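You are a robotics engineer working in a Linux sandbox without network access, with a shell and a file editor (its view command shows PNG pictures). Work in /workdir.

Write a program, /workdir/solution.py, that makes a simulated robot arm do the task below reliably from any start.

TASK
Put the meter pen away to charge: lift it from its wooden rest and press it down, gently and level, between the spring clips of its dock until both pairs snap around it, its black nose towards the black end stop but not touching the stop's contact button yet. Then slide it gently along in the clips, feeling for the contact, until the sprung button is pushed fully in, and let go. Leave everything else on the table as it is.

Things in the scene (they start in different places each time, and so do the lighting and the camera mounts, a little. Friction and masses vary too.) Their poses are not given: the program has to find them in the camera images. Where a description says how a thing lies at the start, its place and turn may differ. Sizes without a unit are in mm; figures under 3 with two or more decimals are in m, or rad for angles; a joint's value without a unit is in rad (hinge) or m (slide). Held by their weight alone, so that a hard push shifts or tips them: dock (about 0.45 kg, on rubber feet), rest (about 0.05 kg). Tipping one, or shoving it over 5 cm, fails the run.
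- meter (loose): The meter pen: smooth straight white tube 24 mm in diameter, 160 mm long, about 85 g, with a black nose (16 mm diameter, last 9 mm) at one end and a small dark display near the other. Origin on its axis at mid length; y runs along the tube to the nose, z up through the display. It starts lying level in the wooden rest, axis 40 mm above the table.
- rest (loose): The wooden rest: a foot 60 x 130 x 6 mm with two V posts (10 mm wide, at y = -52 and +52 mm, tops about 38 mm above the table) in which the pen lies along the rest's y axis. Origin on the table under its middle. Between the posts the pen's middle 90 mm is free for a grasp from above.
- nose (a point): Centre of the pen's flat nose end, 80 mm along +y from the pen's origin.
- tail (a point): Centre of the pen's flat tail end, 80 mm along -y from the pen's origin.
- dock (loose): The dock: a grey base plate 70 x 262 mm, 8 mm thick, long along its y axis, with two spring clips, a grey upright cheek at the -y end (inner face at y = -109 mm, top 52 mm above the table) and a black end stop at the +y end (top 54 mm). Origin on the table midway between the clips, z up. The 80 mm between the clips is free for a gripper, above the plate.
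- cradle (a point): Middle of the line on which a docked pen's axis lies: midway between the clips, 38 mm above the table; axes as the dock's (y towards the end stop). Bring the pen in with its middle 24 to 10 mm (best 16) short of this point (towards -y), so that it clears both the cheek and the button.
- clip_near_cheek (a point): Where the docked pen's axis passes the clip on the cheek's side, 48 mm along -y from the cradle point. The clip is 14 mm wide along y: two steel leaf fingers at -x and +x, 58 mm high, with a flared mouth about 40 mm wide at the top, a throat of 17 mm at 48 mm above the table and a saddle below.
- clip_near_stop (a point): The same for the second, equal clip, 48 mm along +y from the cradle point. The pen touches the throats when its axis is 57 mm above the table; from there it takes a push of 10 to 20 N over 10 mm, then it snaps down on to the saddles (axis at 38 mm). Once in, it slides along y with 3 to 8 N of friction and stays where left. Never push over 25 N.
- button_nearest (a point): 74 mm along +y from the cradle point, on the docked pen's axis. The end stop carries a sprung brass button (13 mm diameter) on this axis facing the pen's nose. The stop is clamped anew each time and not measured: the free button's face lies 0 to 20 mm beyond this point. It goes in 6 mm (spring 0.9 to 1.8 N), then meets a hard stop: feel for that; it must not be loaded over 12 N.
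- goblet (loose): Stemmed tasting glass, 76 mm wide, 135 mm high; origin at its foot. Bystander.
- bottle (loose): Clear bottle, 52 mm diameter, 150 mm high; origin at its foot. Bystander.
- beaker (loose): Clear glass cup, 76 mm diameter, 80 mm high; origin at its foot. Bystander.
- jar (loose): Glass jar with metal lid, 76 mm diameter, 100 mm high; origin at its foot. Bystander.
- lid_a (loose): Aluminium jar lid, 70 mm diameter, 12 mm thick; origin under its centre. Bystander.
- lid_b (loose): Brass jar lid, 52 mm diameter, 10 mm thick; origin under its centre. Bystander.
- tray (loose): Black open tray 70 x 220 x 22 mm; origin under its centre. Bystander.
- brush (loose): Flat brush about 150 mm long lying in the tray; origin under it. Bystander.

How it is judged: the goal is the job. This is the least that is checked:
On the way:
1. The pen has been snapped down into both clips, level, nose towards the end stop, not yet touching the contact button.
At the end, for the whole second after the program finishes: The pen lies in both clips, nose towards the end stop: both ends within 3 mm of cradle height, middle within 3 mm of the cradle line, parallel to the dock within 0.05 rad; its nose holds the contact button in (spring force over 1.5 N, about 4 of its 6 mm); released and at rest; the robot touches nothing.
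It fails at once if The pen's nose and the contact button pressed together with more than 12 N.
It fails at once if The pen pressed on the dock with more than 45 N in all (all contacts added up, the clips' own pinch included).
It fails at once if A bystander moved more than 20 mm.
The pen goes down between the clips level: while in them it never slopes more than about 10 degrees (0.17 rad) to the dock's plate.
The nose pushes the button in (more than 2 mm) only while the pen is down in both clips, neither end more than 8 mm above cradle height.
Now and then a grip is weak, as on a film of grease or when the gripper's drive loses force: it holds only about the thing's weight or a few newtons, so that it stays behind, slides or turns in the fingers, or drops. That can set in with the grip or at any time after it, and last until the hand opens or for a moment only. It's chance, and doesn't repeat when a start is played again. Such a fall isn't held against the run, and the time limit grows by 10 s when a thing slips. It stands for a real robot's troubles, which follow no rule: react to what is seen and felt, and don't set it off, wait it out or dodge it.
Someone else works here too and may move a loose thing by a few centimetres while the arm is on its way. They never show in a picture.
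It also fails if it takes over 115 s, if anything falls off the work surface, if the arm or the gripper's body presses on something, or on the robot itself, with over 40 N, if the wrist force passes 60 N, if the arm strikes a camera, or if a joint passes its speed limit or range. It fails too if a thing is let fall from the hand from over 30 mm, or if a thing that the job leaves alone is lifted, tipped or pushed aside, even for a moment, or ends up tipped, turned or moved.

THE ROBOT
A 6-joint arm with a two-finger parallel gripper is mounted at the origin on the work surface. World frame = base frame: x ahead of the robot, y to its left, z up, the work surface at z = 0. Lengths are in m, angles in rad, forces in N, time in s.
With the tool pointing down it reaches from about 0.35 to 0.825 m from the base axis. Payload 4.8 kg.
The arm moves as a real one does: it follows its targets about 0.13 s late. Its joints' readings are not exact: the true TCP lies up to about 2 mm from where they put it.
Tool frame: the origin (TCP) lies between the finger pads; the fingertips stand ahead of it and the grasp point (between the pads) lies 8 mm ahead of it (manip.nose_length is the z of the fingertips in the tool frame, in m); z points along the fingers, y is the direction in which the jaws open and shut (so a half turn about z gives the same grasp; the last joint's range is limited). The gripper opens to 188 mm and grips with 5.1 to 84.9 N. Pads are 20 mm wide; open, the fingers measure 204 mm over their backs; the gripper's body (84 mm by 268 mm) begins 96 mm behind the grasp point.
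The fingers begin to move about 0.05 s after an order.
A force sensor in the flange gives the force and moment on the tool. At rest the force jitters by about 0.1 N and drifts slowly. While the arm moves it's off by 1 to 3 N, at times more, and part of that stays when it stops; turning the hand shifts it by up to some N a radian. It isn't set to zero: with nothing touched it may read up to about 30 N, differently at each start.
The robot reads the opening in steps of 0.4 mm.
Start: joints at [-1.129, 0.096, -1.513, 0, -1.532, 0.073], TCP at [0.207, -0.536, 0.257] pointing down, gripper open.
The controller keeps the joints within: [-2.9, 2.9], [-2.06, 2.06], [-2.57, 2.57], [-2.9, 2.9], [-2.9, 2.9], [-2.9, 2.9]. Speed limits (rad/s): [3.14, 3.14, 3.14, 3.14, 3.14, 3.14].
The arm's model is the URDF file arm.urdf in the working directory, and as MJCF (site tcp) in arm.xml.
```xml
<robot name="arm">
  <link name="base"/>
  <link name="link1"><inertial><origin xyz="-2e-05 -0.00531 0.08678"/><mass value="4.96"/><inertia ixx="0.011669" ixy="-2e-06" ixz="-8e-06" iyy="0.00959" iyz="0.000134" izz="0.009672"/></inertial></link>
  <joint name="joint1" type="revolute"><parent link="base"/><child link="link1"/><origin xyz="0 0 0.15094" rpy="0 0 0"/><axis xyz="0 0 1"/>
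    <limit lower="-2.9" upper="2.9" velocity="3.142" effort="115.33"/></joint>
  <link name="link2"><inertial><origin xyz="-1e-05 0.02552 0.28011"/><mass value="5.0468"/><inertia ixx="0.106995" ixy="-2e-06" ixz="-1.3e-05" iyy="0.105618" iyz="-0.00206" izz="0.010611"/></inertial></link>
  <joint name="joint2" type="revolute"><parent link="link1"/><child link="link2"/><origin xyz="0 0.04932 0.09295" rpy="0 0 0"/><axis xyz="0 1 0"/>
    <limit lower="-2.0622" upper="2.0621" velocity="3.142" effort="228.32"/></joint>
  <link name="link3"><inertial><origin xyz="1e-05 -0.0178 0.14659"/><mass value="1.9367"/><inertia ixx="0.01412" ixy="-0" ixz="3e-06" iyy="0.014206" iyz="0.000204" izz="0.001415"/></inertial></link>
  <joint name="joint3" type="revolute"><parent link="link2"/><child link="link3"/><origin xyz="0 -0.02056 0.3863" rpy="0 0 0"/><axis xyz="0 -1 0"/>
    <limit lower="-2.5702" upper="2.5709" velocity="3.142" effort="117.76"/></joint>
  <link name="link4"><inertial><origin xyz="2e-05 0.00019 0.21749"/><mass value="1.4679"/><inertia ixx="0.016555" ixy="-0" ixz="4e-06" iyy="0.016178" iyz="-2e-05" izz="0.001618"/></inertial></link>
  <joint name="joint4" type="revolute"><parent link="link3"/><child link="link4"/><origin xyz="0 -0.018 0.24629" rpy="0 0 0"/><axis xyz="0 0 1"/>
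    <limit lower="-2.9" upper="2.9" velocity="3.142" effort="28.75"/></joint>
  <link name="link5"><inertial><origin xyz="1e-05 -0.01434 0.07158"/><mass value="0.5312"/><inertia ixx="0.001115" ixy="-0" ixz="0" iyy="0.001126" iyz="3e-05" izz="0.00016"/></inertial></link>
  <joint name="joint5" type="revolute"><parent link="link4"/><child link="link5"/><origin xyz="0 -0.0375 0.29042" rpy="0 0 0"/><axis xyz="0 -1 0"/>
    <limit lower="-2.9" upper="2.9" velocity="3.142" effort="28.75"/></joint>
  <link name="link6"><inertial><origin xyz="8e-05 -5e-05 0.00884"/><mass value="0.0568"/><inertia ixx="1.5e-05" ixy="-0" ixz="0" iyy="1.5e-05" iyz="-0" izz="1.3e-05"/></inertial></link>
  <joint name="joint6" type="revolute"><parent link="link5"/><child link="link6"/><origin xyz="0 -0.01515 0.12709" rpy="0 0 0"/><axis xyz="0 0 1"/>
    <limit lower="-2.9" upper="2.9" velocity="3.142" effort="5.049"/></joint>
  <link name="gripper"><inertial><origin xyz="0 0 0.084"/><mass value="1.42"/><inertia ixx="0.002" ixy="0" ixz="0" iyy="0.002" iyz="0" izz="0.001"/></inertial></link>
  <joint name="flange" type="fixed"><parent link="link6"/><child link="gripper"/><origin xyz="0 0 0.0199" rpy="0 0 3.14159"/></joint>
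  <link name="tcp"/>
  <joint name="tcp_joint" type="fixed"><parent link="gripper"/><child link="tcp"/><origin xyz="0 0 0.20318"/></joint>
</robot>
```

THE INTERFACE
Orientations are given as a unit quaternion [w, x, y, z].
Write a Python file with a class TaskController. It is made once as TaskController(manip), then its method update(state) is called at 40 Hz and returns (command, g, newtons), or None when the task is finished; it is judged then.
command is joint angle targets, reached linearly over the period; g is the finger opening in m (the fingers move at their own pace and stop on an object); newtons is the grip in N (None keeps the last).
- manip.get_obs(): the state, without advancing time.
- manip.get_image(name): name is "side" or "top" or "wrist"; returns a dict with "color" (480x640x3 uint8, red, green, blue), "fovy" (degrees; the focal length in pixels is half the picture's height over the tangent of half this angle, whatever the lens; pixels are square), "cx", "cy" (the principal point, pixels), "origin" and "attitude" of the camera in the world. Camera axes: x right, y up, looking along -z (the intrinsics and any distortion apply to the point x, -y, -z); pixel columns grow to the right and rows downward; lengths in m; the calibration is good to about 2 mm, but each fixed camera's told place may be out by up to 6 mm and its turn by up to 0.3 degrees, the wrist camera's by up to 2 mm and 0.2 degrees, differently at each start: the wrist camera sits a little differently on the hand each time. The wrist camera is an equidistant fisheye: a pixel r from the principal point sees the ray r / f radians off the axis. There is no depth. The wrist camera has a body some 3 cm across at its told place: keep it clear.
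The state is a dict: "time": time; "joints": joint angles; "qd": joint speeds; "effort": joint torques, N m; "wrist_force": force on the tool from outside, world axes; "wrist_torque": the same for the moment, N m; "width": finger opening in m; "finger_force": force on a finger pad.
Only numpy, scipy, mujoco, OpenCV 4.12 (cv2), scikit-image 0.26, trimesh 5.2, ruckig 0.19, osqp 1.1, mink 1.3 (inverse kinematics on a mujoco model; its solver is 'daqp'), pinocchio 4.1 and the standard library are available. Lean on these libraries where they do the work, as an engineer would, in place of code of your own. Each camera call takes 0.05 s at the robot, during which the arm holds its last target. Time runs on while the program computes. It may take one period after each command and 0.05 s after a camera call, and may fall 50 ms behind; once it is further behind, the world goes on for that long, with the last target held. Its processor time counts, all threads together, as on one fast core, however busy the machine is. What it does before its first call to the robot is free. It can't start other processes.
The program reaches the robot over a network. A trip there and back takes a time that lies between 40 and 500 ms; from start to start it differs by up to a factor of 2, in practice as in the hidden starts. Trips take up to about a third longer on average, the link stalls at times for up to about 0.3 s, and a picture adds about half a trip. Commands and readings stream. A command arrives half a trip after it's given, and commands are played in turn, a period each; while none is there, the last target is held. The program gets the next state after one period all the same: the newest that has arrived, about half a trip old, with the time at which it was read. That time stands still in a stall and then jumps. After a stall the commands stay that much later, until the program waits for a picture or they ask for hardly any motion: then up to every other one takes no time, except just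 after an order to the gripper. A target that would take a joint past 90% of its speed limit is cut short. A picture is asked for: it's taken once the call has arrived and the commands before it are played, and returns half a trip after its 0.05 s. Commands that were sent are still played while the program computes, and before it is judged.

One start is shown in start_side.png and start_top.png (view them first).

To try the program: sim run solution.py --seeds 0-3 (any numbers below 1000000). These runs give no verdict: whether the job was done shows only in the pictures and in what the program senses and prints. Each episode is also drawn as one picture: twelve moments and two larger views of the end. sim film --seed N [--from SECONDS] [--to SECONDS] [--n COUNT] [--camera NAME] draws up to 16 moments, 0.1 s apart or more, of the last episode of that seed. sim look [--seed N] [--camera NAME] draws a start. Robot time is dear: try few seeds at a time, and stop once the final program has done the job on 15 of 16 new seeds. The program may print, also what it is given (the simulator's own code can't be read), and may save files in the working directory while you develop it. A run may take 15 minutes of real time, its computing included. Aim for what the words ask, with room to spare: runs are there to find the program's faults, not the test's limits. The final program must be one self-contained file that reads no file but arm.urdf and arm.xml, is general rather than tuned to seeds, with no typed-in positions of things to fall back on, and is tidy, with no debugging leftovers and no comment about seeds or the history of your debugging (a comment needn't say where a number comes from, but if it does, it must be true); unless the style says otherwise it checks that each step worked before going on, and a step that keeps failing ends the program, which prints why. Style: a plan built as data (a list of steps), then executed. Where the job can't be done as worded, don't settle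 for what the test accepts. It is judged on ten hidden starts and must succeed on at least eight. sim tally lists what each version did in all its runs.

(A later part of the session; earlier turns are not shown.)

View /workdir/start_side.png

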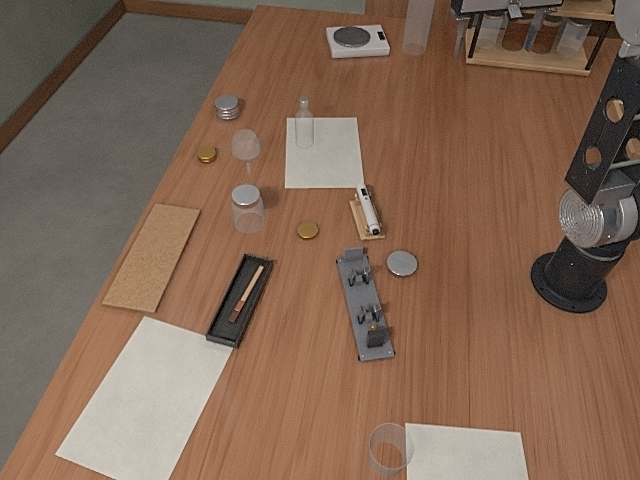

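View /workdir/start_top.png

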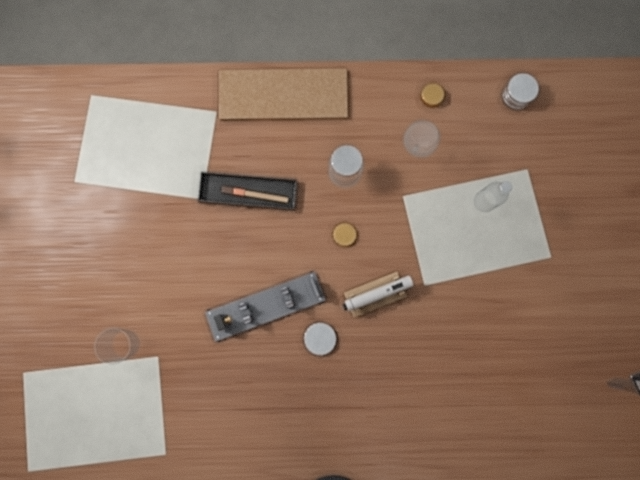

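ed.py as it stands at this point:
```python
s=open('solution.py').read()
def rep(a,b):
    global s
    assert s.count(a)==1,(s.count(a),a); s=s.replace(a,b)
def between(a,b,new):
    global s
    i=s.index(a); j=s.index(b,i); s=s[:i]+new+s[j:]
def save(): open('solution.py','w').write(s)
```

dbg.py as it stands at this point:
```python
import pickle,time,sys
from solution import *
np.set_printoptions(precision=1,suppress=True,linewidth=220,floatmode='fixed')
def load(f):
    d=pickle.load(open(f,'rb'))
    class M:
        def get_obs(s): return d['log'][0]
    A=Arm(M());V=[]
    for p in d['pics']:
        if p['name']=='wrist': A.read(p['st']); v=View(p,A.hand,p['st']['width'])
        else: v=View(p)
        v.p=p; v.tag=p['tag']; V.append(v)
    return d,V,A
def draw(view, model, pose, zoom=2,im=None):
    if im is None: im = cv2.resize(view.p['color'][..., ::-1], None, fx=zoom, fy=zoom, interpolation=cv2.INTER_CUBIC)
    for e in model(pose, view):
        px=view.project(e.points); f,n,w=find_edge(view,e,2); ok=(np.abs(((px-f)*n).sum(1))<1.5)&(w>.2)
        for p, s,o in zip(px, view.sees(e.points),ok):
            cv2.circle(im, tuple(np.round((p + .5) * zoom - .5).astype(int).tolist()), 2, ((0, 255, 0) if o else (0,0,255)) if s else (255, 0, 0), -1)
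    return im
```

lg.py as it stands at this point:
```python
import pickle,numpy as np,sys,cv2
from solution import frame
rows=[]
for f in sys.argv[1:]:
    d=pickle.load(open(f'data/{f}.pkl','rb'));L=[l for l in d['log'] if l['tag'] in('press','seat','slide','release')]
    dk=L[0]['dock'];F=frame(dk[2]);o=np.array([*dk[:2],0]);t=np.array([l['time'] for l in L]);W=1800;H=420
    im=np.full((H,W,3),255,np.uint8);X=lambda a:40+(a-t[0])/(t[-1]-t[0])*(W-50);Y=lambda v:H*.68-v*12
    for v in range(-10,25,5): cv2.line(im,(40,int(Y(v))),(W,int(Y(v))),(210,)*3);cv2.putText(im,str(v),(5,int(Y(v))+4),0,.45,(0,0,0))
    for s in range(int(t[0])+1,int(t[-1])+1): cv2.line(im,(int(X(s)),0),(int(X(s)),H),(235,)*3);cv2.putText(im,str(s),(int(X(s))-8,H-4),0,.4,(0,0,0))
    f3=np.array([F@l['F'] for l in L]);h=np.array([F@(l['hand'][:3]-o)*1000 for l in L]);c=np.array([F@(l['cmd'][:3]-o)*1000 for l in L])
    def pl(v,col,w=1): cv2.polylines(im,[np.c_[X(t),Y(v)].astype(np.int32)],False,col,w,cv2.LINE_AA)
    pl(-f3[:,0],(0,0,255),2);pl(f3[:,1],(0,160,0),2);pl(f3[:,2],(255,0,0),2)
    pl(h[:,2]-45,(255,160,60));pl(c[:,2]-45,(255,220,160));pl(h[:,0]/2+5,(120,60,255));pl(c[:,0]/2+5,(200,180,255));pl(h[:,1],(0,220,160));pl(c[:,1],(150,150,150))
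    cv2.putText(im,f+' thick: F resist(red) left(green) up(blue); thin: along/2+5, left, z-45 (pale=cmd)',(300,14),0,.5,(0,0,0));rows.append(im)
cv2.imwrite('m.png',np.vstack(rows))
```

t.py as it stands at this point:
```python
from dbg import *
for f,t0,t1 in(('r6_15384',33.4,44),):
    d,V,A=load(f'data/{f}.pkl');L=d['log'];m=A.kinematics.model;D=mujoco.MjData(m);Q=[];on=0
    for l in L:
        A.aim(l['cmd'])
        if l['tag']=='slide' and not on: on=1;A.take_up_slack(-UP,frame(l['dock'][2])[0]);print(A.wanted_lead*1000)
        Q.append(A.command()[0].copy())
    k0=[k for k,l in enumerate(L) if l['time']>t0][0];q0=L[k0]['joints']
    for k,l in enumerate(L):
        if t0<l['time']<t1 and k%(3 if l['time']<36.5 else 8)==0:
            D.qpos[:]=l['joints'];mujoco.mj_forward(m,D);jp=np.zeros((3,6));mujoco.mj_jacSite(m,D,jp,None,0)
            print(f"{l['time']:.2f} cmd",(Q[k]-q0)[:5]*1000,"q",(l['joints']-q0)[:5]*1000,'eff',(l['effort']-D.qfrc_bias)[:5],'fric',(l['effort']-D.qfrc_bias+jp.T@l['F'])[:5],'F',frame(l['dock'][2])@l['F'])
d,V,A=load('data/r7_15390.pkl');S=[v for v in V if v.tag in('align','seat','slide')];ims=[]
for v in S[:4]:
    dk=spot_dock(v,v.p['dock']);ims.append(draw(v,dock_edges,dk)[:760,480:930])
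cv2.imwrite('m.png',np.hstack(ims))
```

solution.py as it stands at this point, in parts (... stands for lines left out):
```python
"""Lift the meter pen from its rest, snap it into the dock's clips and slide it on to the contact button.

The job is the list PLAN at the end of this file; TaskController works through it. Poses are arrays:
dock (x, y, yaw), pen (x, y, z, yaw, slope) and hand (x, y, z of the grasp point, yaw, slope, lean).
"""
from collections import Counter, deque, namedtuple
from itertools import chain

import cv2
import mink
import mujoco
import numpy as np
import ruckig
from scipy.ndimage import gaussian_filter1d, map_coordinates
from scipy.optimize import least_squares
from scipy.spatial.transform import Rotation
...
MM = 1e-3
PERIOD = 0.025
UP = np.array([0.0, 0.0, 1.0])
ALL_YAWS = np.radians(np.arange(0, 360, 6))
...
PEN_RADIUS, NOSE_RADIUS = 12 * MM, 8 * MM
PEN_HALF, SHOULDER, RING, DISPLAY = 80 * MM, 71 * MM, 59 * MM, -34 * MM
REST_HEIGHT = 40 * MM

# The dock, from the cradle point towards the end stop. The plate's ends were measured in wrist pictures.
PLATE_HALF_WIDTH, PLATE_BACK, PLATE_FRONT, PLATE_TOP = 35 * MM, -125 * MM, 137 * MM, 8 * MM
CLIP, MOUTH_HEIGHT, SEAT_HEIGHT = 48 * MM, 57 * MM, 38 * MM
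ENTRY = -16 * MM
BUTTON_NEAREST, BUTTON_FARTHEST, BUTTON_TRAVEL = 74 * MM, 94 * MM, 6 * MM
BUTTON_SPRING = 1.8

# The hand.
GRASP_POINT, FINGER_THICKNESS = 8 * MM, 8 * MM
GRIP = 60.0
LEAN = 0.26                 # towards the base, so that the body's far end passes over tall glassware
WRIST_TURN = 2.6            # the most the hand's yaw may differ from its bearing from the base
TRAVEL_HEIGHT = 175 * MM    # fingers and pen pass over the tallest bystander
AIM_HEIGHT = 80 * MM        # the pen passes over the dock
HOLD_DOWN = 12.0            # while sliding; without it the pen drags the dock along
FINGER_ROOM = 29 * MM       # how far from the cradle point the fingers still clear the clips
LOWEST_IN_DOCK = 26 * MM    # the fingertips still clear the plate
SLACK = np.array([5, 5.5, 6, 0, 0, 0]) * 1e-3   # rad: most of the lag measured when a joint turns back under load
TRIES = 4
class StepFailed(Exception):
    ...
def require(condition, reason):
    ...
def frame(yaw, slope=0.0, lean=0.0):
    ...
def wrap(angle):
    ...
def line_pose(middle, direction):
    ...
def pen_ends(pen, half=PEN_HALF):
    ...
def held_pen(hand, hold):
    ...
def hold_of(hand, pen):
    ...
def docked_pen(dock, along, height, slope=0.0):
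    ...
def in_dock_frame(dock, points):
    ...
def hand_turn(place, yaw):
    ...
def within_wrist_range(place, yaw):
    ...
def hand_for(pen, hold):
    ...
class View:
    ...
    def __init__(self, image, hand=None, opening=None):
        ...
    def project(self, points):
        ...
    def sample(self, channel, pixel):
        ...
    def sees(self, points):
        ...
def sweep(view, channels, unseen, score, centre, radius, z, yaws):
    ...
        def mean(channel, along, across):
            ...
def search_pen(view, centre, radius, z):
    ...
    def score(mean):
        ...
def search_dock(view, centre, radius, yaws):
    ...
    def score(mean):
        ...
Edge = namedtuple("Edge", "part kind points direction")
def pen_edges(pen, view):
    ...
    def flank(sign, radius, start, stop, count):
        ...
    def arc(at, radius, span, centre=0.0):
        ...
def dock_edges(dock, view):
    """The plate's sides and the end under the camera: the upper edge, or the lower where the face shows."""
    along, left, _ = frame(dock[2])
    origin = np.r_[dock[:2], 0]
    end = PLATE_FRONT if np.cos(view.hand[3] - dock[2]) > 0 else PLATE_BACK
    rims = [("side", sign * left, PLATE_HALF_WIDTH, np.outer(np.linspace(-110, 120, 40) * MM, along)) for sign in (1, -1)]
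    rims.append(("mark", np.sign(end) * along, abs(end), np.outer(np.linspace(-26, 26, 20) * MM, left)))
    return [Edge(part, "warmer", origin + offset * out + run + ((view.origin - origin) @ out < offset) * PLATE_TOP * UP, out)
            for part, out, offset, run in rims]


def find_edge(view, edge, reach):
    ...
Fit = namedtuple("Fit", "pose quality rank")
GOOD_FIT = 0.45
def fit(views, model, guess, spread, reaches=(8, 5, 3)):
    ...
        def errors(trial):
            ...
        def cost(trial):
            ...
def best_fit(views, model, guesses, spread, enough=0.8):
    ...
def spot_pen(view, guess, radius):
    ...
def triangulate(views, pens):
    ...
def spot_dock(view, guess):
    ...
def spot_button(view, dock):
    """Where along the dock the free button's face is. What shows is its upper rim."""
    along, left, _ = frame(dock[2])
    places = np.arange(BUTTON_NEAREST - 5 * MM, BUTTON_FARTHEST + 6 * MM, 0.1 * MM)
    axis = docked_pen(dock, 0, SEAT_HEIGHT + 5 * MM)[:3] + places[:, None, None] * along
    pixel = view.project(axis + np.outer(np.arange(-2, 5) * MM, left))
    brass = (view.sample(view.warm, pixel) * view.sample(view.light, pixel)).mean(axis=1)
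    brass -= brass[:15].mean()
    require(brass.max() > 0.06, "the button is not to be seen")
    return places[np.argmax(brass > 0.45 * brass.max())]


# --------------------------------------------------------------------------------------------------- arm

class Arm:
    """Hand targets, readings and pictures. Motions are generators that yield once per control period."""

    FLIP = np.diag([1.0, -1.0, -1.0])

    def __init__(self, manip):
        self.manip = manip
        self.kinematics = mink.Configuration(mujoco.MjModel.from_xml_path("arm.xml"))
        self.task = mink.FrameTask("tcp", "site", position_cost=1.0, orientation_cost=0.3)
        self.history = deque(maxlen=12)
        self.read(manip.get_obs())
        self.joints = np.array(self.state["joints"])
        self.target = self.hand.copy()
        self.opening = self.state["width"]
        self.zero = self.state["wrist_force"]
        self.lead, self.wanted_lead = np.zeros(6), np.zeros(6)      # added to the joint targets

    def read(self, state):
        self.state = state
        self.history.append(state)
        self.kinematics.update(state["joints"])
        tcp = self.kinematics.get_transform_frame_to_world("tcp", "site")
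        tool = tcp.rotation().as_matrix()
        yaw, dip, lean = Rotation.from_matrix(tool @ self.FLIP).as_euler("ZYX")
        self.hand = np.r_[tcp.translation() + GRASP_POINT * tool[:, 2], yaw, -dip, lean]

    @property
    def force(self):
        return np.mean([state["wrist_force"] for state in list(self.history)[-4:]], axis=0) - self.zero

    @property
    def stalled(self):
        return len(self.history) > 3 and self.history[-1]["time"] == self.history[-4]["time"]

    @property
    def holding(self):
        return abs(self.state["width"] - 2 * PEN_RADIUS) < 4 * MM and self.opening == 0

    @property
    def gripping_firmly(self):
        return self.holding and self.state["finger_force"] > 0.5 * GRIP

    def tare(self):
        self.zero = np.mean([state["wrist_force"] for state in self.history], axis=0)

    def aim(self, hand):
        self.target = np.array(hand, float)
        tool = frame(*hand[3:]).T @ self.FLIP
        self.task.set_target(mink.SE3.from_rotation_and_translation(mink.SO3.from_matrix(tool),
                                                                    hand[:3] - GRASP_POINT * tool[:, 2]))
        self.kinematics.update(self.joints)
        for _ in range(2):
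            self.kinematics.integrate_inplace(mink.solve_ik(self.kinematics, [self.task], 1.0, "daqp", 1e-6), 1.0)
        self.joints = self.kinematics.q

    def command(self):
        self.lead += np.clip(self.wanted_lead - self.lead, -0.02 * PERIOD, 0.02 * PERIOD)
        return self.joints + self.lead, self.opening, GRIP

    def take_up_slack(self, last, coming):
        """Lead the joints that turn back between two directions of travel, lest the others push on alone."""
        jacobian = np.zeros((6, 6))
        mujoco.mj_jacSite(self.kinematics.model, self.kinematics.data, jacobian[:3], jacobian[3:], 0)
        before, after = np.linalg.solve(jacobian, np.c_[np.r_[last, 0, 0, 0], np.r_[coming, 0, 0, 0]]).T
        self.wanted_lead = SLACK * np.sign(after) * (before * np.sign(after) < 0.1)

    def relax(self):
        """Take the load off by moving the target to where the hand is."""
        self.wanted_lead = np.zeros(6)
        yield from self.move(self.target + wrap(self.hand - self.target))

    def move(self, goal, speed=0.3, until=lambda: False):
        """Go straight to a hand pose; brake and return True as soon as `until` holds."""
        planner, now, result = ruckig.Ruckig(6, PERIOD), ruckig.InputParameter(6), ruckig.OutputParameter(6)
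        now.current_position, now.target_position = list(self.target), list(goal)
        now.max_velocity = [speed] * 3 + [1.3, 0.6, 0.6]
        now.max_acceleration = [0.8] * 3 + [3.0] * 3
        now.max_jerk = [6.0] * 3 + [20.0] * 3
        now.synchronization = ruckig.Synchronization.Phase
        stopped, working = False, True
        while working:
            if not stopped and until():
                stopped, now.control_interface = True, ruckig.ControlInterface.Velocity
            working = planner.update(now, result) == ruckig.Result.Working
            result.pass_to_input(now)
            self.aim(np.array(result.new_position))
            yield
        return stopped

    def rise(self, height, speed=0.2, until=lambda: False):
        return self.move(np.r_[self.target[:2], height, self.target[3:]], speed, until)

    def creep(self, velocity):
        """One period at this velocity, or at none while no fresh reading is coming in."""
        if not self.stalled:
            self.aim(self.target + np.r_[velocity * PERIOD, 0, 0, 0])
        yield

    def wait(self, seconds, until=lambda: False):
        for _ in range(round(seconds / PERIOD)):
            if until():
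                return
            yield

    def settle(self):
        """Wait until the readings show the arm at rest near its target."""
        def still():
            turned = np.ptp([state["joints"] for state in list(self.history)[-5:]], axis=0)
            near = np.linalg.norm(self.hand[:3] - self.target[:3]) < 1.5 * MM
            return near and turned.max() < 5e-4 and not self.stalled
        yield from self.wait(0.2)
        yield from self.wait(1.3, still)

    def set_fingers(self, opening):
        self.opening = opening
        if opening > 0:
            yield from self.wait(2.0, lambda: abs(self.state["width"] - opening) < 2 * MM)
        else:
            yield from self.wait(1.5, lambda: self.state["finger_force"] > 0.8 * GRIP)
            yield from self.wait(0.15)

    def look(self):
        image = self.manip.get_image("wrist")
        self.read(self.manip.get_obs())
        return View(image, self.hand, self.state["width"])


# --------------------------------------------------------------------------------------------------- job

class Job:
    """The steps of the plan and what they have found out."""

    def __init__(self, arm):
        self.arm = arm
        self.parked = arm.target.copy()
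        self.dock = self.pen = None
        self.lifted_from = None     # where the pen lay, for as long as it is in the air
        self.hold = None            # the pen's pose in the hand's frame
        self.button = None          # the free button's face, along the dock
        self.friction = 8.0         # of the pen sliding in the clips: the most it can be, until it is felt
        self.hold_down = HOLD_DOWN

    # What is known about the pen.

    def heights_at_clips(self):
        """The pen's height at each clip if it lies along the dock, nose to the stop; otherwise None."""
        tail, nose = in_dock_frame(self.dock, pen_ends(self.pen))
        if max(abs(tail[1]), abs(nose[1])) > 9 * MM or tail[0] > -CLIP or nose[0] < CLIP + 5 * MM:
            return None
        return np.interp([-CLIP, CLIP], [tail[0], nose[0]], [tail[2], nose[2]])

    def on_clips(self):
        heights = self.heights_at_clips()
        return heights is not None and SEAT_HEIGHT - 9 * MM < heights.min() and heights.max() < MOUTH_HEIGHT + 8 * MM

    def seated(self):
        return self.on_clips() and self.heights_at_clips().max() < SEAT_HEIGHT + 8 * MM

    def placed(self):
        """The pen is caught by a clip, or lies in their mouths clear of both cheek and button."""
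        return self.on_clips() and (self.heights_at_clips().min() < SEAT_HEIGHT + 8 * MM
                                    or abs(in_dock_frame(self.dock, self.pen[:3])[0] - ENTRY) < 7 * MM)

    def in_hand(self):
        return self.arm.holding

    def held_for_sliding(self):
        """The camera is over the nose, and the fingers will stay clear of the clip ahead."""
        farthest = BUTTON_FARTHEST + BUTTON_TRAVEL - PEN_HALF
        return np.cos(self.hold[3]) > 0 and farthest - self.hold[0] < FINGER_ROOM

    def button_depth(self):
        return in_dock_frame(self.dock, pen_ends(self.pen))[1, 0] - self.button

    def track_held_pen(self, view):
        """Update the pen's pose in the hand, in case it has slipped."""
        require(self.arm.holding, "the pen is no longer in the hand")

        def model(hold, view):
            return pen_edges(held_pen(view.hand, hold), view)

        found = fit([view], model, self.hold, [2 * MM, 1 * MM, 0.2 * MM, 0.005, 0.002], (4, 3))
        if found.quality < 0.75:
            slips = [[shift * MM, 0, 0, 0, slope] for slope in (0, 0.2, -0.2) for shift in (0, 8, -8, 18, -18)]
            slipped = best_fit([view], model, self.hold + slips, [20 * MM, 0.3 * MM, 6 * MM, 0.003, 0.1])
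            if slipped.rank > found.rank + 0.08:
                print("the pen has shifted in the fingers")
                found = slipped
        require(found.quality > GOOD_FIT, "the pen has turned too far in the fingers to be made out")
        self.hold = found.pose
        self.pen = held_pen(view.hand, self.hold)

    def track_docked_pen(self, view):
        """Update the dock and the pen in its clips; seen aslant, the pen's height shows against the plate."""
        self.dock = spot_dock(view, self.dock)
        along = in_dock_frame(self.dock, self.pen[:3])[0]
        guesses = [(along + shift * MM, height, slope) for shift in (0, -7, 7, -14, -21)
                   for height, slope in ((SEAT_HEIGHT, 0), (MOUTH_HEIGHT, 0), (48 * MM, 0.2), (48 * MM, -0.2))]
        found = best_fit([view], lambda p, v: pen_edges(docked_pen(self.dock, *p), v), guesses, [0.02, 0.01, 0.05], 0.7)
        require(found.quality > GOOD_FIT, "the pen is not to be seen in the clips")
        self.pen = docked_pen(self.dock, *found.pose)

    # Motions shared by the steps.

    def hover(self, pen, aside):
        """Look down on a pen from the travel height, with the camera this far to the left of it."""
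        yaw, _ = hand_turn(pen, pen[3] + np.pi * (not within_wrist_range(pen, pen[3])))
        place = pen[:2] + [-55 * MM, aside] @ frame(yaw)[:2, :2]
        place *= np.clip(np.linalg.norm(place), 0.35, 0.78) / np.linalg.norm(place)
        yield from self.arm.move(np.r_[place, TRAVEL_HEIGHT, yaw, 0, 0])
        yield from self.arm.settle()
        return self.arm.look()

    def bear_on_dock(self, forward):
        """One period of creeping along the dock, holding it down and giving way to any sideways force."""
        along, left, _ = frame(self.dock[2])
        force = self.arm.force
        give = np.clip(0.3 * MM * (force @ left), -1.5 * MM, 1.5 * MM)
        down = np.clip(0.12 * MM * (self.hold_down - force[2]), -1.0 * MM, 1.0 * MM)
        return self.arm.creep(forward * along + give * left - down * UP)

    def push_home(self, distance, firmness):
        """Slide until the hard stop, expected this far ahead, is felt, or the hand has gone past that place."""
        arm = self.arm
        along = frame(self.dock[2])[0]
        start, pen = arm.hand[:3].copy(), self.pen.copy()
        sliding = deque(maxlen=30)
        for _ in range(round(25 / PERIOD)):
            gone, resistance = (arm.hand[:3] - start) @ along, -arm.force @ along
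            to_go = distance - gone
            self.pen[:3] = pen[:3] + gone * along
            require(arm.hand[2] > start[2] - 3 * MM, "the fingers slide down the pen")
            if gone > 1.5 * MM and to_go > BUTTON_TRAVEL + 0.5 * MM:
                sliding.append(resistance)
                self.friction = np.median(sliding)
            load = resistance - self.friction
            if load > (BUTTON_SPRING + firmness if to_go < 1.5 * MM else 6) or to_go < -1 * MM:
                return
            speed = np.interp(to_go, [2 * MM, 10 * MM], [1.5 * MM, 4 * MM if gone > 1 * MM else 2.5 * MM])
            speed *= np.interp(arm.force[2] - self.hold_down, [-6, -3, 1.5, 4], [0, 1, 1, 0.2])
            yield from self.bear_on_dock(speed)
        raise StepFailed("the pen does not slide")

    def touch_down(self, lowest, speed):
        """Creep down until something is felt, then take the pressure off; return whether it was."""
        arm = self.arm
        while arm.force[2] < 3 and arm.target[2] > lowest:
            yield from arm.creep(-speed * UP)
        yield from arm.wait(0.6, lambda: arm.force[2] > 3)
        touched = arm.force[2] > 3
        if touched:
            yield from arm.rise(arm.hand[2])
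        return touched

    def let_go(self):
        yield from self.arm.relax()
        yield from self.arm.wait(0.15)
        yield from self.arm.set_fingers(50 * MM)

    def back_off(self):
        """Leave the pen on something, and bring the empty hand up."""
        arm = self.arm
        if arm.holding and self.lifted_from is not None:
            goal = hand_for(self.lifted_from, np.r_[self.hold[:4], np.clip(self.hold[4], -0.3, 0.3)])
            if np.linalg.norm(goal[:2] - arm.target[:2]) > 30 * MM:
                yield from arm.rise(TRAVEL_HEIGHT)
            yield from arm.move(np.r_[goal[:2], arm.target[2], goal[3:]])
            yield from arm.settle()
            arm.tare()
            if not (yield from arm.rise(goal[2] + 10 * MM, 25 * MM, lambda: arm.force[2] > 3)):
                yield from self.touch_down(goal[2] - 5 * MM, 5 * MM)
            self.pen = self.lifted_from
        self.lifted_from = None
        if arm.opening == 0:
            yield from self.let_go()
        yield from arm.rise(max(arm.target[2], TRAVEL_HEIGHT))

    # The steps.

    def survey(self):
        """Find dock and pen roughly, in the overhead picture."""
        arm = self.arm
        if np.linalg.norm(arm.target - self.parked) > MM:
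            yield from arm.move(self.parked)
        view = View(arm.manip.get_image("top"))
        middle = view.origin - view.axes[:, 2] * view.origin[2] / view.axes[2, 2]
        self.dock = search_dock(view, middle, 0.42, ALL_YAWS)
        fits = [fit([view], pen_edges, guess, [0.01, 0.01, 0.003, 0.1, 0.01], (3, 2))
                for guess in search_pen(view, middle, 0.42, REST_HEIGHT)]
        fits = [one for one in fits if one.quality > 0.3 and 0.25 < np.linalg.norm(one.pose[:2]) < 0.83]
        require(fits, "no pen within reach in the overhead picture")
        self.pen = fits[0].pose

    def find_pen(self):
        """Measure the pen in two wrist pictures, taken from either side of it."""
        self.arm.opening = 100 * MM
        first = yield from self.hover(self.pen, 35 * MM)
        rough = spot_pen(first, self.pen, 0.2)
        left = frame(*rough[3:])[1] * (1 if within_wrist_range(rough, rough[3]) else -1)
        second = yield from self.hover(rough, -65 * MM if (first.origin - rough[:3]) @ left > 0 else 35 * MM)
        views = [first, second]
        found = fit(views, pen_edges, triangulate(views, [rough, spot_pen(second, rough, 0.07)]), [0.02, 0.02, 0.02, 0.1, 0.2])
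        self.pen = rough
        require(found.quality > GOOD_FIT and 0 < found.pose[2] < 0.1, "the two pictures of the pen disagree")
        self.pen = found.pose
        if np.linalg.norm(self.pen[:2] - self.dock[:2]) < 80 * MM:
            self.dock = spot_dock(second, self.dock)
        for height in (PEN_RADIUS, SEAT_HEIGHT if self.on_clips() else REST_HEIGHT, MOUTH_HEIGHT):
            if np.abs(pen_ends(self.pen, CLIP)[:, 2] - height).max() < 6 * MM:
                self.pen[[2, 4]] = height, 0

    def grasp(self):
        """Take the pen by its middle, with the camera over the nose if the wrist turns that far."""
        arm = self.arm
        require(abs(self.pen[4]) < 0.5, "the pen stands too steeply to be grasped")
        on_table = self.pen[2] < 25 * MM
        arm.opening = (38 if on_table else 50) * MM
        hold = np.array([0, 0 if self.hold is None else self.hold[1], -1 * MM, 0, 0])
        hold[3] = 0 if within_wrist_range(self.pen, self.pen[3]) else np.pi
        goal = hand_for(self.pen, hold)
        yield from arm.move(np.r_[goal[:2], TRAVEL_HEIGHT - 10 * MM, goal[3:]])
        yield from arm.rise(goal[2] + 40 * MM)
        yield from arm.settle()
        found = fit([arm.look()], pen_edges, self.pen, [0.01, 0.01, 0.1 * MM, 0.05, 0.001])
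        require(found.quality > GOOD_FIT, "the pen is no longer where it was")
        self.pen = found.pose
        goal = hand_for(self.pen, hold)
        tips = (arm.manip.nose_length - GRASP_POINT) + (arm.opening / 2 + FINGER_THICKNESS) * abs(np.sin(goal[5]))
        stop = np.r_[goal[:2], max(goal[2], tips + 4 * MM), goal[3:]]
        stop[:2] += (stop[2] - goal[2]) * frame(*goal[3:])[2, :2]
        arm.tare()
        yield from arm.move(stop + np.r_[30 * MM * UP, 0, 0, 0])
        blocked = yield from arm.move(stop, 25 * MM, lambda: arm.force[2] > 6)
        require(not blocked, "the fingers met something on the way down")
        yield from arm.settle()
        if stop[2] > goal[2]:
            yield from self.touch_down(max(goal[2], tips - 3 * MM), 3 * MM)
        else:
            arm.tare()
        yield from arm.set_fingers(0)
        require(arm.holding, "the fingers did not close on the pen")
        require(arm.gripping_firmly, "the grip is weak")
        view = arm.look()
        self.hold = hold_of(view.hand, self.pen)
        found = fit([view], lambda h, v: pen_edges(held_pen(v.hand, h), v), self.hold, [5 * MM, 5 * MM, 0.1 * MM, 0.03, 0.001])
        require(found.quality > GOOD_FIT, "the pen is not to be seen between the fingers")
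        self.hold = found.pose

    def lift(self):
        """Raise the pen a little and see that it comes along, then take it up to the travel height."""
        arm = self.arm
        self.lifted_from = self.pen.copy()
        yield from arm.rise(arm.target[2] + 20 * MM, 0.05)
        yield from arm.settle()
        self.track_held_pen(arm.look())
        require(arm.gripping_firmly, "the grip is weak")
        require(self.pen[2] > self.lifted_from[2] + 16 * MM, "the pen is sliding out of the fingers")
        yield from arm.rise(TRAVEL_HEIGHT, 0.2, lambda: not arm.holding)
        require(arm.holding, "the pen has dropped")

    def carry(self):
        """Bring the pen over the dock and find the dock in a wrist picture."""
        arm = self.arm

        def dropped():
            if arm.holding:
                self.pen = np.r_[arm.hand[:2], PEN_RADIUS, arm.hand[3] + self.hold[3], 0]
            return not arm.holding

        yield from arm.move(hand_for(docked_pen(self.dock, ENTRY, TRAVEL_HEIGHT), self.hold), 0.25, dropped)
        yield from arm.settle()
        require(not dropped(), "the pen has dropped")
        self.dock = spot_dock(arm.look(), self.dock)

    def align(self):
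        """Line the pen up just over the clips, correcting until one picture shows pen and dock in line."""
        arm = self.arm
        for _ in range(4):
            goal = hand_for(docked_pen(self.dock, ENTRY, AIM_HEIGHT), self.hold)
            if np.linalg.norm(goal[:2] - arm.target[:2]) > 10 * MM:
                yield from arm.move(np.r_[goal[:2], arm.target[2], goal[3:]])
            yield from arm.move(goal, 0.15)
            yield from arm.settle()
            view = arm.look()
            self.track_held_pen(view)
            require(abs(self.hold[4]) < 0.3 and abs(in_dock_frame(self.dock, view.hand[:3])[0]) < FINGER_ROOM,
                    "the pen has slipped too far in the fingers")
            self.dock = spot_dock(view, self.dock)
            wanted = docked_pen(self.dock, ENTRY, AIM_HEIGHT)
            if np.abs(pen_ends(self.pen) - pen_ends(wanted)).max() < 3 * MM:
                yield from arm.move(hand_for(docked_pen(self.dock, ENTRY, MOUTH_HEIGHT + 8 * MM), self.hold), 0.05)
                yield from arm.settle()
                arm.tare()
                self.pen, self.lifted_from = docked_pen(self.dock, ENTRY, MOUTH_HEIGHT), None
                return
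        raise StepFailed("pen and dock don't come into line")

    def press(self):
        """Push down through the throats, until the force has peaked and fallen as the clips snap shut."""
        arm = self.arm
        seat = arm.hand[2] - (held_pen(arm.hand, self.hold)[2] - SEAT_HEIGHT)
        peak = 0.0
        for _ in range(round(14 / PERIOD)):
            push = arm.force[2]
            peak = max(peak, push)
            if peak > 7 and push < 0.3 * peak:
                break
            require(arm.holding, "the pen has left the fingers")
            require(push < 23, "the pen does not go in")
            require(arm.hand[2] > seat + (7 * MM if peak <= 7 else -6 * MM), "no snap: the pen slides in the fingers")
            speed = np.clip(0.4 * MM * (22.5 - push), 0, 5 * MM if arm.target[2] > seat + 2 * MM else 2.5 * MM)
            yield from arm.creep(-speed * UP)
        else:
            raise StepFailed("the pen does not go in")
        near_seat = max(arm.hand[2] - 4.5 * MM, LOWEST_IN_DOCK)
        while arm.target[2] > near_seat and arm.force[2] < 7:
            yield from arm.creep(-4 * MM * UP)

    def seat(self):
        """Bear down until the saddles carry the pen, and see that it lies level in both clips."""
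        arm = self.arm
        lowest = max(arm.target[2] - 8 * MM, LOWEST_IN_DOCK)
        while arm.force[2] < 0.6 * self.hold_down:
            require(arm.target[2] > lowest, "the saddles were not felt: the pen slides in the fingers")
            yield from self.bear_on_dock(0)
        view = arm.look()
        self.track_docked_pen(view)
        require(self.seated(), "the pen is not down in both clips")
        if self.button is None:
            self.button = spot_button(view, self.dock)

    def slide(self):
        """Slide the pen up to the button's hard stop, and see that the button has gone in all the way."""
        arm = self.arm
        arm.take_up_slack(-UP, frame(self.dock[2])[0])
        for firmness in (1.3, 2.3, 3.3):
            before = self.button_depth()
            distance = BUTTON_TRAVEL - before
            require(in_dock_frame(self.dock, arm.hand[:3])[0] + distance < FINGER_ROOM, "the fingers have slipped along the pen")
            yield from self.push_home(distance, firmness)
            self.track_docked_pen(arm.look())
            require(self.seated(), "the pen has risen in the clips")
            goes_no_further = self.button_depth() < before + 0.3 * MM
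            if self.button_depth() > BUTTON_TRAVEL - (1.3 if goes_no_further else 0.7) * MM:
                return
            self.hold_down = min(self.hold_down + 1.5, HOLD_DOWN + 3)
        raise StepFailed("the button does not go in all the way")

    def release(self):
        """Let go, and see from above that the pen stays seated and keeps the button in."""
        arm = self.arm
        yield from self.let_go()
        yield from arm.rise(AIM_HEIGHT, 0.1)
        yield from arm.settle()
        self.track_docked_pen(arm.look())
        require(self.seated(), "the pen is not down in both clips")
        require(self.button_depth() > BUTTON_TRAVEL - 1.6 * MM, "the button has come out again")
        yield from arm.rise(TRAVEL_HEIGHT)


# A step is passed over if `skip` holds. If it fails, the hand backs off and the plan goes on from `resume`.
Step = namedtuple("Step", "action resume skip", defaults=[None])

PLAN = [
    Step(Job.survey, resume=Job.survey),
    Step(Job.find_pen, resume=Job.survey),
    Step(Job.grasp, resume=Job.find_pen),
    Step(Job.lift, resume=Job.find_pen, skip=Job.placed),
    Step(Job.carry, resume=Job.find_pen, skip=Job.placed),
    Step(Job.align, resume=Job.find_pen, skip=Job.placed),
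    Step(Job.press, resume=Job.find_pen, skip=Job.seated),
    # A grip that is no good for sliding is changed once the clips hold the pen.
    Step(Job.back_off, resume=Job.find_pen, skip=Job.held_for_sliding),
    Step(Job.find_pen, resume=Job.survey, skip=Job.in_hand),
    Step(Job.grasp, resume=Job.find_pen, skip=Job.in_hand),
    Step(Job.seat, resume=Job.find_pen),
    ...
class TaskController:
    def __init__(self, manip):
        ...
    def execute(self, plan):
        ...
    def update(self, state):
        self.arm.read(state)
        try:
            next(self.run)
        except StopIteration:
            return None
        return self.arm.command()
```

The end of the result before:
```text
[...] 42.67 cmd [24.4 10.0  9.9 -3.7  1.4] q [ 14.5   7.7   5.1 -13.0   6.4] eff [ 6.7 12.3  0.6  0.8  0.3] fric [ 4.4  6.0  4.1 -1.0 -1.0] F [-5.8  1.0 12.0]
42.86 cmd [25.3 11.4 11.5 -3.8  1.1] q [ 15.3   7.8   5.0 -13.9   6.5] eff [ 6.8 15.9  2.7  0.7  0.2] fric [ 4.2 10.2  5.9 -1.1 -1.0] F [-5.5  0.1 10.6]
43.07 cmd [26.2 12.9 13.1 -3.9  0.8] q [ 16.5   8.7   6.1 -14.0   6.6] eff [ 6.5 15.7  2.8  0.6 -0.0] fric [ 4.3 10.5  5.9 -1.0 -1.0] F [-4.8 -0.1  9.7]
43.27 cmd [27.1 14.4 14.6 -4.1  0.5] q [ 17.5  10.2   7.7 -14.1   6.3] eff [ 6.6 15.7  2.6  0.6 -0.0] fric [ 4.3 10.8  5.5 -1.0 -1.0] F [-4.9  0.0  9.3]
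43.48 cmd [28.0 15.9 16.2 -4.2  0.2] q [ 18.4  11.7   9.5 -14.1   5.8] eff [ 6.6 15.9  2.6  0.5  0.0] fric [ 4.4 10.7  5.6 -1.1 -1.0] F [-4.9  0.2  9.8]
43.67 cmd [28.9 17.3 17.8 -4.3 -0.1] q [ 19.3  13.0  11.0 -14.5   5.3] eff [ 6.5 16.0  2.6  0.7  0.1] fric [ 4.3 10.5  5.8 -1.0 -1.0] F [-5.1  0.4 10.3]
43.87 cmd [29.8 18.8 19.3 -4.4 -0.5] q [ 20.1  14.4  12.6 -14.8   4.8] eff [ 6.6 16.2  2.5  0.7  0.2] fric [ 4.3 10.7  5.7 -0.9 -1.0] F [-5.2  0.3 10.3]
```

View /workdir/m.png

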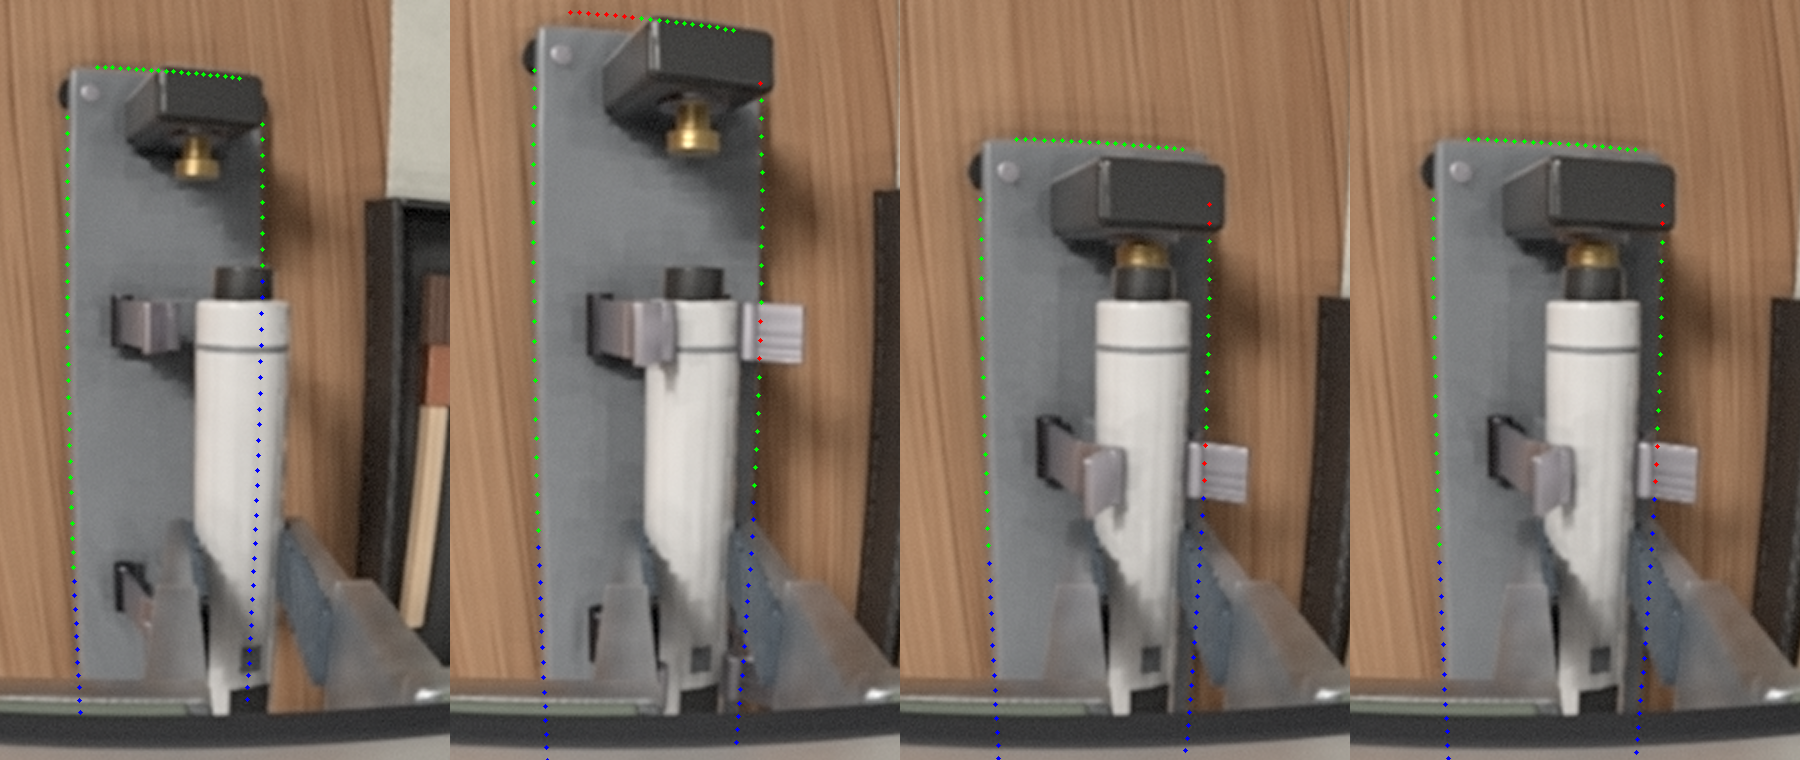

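```bash
cd /workdir; python - <<'E'
from ed import *
between("SLACK = ","TRIES","")
between("        self.lead, self.wanted_lead","\n    def read","")
between("    def command(self)","    def move(self","")
rep("return self.arm.command()","return self.arm.joints, self.arm.opening, GRIP")
rep("        arm.take_up_slack(-UP, frame(self.dock[2])[0])\n","")
between("    def let_go","    def back_off",'''    def let_go(self):
        """Move the target to where the hand is, so that it won't spring forward, and open."""
        arm = self.arm
        yield from arm.move(arm.target + wrap(arm.hand - arm.target))
        yield from arm.set_fingers(50 * MM)

''')
rep("BUTTON_SPRING = 1.8\n","BUTTON_SPRING = 1.8\nSADDLE_FRICTION = 0.28      # measured: sliding force per newton of holding down\n")
rep("self.friction = 8.0         # of the pen sliding in the clips: the most it can be, until it is felt","self.friction = 4.0         # of the pen in the clips' pinch alone; a guess until it is felt")
between("    def bear_on_dock","    def touch_down",'''    def push_home(self, distance, firmness):
        """Slide until the hard stop, expected this far ahead, is felt, or the hand has gone past that place.

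        The dock is held down, and sideways force is given way to. The holding down starts only once the
        joints are under way: under load they are slow to turn back, and the force would overshoot.
        """
        arm = self.arm
        axes = frame(self.dock[2])
        start, pen = arm.hand[:3].copy(), self.pen.copy()
        sliding = deque(maxlen=30)
        time_held_down = 0.0
        for elapsed in np.arange(0, 25, PERIOD):
            gone = (arm.hand[:3] - start) @ axes[0]
            to_go = distance - gone
            self.pen[:3] = pen[:3] + gone * axes[0]
            require(arm.hand[2] > start[2] - 4 * MM, "the fingers slide down the pen")
            ahead, sideways, up = axes @ arm.force
            resistance, excess = -ahead - SADDLE_FRICTION * up, up - self.hold_down
            time_held_down += PERIOD * (excess > -4)
            if time_held_down > 0.3 and gone > 1.5 * MM and to_go > BUTTON_TRAVEL + 0.5 * MM:
                sliding.append(resistance)
                self.friction = np.median(sliding)
            felt = resistance - self.friction > (BUTTON_SPRING + firmness if to_go < 1.5 * MM else 6)
            if felt or (to_go < -1 * MM and time_held_down > 1):
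                return
            forward = min(np.interp(to_go, [2 * MM, 10 * MM], [1.5 * MM, 4 * MM]),
                          np.interp(excess, [-4, -1.5, 1.5, 4], [1.6 * MM, 4 * MM, 4 * MM, 1 * MM]))
            yielding = np.clip([0.3 * sideways, 0.14 * excess], -1, 1) * MM * (elapsed > 0.5)
            yield from arm.creep(np.r_[forward, yielding] @ axes)
        raise StepFailed("the pen does not slide")

''')
rep('''        while arm.target[2] > near_seat and arm.force[2] < 7:
            yield from arm.creep(-4 * MM * UP)
''','''        lowest, least = max(near_seat - 7 * MM, LOWEST_IN_DOCK), push
        while arm.force[2] < least + 1.5:
            require(arm.target[2] > lowest, "the saddles were not felt: the pen slides in the fingers")
            least = min(least, arm.force[2])
            yield from arm.creep(-(4 if arm.target[2] > near_seat else 1.2) * MM * UP)
''')
rep("        near_seat = max(arm.hand[2] - 4.5 * MM, LOWEST_IN_DOCK)\n","        near_seat = arm.hand[2] - 5 * MM\n")
rep('''"""Push down through the throats, until the force has peaked and fallen as the clips snap shut."""''','''"""Push down until the force has peaked and fallen as the clips snap shut, then on to the saddles."""''')
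between("    def seat(self)","        self.track_docked_pen(view)",'''    def check_seating(self):
        """See that the pen lies level in both clips, and where the button is."""
        yield from self.arm.wait(0.3)
        view = self.arm.look()
''')
rep("Step(Job.seat,","Step(Job.check_seating,")
rep("""    rims.append(("mark", np.sign(end) * along, abs(end), np.outer(np.linspace(-26, 26, 20) * MM, left)))
""","""    near_side = np.copysign(1, (view.origin - origin) @ left) * left       # the stop may hide the rest
    rims.append(("mark", np.sign(end) * along, abs(end), np.outer(np.linspace(17, 31, 16) * MM, near_side)))
""")
between("    def track_docked_pen","    # Motions shared",'''    def track_docked_pen(self, view):
        """Update the dock and the pen on its clips. Seen aslant, each end shows whether it is in or out."""
        self.dock = spot_dock(view, self.dock)
        axes = frame(self.dock[2])

        def pose(lie):
            return docked_pen(self.dock, lie[0], *lie[2:]) + np.r_[lie[1] * axes[1], 0, 0]

        along = in_dock_frame(self.dock, self.pen[:3])[0]
        ends = product((SEAT_HEIGHT, MOUTH_HEIGHT), repeat=2)
        guesses = [(along + shift * MM, 0, (tail + nose) / 2, (nose - tail) / (2 * CLIP))
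                   for shift, (tail, nose) in product((0, -7, 7, -14, -21), ends)]
        found = best_fit([view], lambda lie, v: pen_edges(pose(lie), v), guesses, [20 * MM, 0.3 * MM, 0.3 * MM, 0.004], 0.7)
        require(found.quality > GOOD_FIT, "the pen is not to be seen in the clips")
        self.pen = pose(found.pose)

''')
rep("import chain","import chain, product")
rep("with the camera this far to the left of it","with the hand this far to the left of it")
save()
E
sed -i "s/'align','seat'/'align','check_seating'/" harness.py; sed -i "s/'seat'/'check_seating'/" lg.py
cat > t.py <<'E'
from dbg import *
import solution as S_
bf=S_.best_fit
def b2(v,m,g,s,e=.8):
    g=list(g);print('    ',[(round(float(f.quality),2),round(float(f.rank),2)) for f in (fit(v,m,x,s) for x in g[:4])],end='');return bf(v,m,g,s,e)
S_.best_fit=b2
for f in('r3_9559','r2_9560','r4_9561','r5_15386','r6_15384','r7_15390'):
    d,V,A=load(f'data/{f}.pkl');S=[v for v in V if v.tag in('seat','slide','release')];J=Job(A);J.dock=S[0].p['dock']
    for v in S[:4]+S[-1:]:
        J.dock=spot_dock(v,v.p['dock']);J.pen=np.r_[v.hand[:3],0,0]
        if v is S[0]: J.button=spot_button(v,J.dock)
        J.track_docked_pen(v);print(f,v.tag,f'{J.button*1000:.1f} depth {J.button_depth()*1000:.1f}',J.heights_at_clips()*1000,in_dock_frame(J.dock,J.pen[:3])*1000)
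E
python t.py
```

```text
     [(0.71, 0.82), (0.12, 0.41), (0.4, 0.59), (0.14, 0.35)]r3_9559 seat 86.5 depth -22.5 [37.4 37.4] [-16.0   0.7  37.4]
     [(0.66, 0.83), (0.05, 0.32), (0.51, 0.73), (0.1, 0.33)]r3_9559 slide 86.5 depth 6.5 [37.4 37.3] [13.0  0.8 37.4]
     [(0.68, 0.84), (0.1, 0.33), (0.58, 0.79), (0.12, 0.31)]r3_9559 seat 86.5 depth 6.4 [37.4 37.3] [12.9  0.8 37.4]
     [(0.66, 0.83), (0.05, 0.3), (0.57, 0.78), (0.12, 0.28)]r3_9559 slide 86.5 depth 6.5 [37.4 37.3] [13.0  0.9 37.3]
     [(0.68, 0.84), (0.1, 0.33), (0.61, 0.77), (0.1, 0.3)]r3_9559 slide 86.5 depth 6.5 [37.4 37.3] [13.0  0.8 37.3]
     [(0.74, 0.83), (0.31, 0.49), (0.46, 0.62), (0.19, 0.35)]r2_9560 seat 77.1 depth -12.9 [37.7 37.4] [-15.8   0.8  37.6]
     [(0.77, 0.88), (0.24, 0.42), (0.34, 0.64), (0.2, 0.35)]r2_9560 slide 77.1 depth 6.3 [37.7 37.5] [ 3.4  0.9 37.6]
     [(0.76, 0.88), (0.26, 0.43), (0.37, 0.66), (0.16, 0.33)]r2_9560 slide 77.1 depth 6.4 [37.7 37.5] [ 3.5  0.9 37.6]
     [(0.82, 0.91), (0.19, 0.41), (0.39, 0.67), (0.13, 0.32)]r2_9560 seat 77.1 depth 6.0 [37.7 37.5] [ 3.1  0.8 37.6]
     [(0.72, 0.86), (0.41, 0.57), (0.41, 0.54), (0.57, 0.58)]r2_9560 release 77.1 depth 6.3 [38.1 37.8] [ 3.4 -0.1 37.9]
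     [(0.73, 0.82), (0.28, 0.43), (0.43, 0.6), (0.1, 0.38)]r4_9561 seat 81.7 depth -18.7 [38.1 37.8] [-17.0   0.5  38.0]
     [(0.76, 0.88), (0.14, 0.35), (0.51, 0.73), (0.21, 0.38)]r4_9561 slide 81.7 depth 6.3 [38.1 37.9] [ 8.0  0.6 37.9]
     [(0.78, 0.89), (0.14, 0.36), (0.51, 0.73), (0.12, 0.34)]r4_9561 slide 81.7 depth 6.3 [38.1 37.9] [ 8.0  0.6 37.9]
     [(0.76, 0.88), (0.17, 0.36), (0.46, 0.7), (0.12, 0.34)]r4_9561 slide 81.7 depth 6.4 [38.1 37.8] [ 8.1  0.6 37.9]
     [(0.76, 0.88), (0.14, 0.34), (0.47, 0.71), (0.1, 0.33)]r4_9561 seat 81.7 depth 5.7 [38.1 37.9] [ 7.4  0.6 38.0]
     [(0.62, 0.77), (0.29, 0.46), (0.54, 0.63), (0.5, 0.5)]r5_15386 seat 75.4 depth -11.6 [37.9 37.9] [-16.2   0.1  37.9]
     [(0.68, 0.84), (0.19, 0.41), (0.35, 0.65), (0.44, 0.46)]r5_15386 slide 75.4 depth 5.0 [38.0 37.9] [ 0.4 -0.1 38.0]
     [(0.68, 0.84), (0.14, 0.39), (0.23, 0.59), (0.4, 0.42)]r5_15386 slide 75.4 depth 6.4 [37.8 37.8] [ 1.8  0.1 37.8]
     [(0.61, 0.8), (0.32, 0.53), (0.33, 0.55), (0.52, 0.58)]r5_15386 release 75.4 depth 6.1 [37.9 38.0] [ 1.5 -0.2 38.0]
     [(0.61, 0.8), (0.32, 0.53), (0.33, 0.55), (0.52, 0.58)]r5_15386 release 75.4 depth 6.1 [37.9 38.0] [ 1.5 -0.2 38.0]
     [(0.72, 0.82), (0.09, 0.4), (0.4, 0.59), (0.14, 0.4)]r6_15384 seat 86.5 depth -22.3 [37.4 37.4] [-15.8   0.7  37.4]
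     [(0.76, 0.88), (0.12, 0.36), (0.62, 0.81), (0.12, 0.34)]r6_15384 slide 86.5 depth 4.5 [37.4 37.4] [11.0  0.7 37.4]
     [(0.74, 0.87), (0.07, 0.33), (0.54, 0.74), (0.12, 0.31)]r6_15384 slide 86.5 depth 6.5 [37.4 37.4] [13.0  0.7 37.4]
     [(0.61, 0.8), (0.39, 0.59), (0.34, 0.5), (0.41, 0.5)]r6_15384 release 86.5 depth 6.5 [37.9 37.7] [13.0 -0.2 37.8]
     [(0.61, 0.8), (0.39, 0.59), (0.34, 0.5), (0.41, 0.5)]r6_15384 release 86.5 depth 6.5 [37.9 37.7] [13.0 -0.2 37.8]
     [(0.76, 0.84), (0.24, 0.4), (0.43, 0.6), (0.13, 0.37)]r7_15390 seat 93.3 depth -29.5 [38.4 38.3] [-16.2  -0.2  38.3]
     [(0.64, 0.82), (0.25, 0.5), (0.49, 0.74), (0.2, 0.46)]r7_15390 slide 93.3 depth 6.0 [38.3 38.3] [19.3 -0.2 38.3]
     [(0.71, 0.86), (0.32, 0.48), (0.49, 0.74), (0.08, 0.37)]r7_15390 seat 93.3 depth 5.8 [38.3 38.3] [19.1 -0.3 38.3]
     [(0.74, 0.87), (0.3, 0.47), (0.49, 0.74), (0.12, 0.37)]r7_15390 seat 93.3 depth 5.6 [38.3 38.2] [18.9 -0.2 38.2]
     [(0.89, 0.95), (0.34, 0.54), (0.46, 0.56), (0.4, 0.5)]r7_15390 release 93.3 depth 5.4 [38.3 38.2] [18.7 -0.4 38.3]
```

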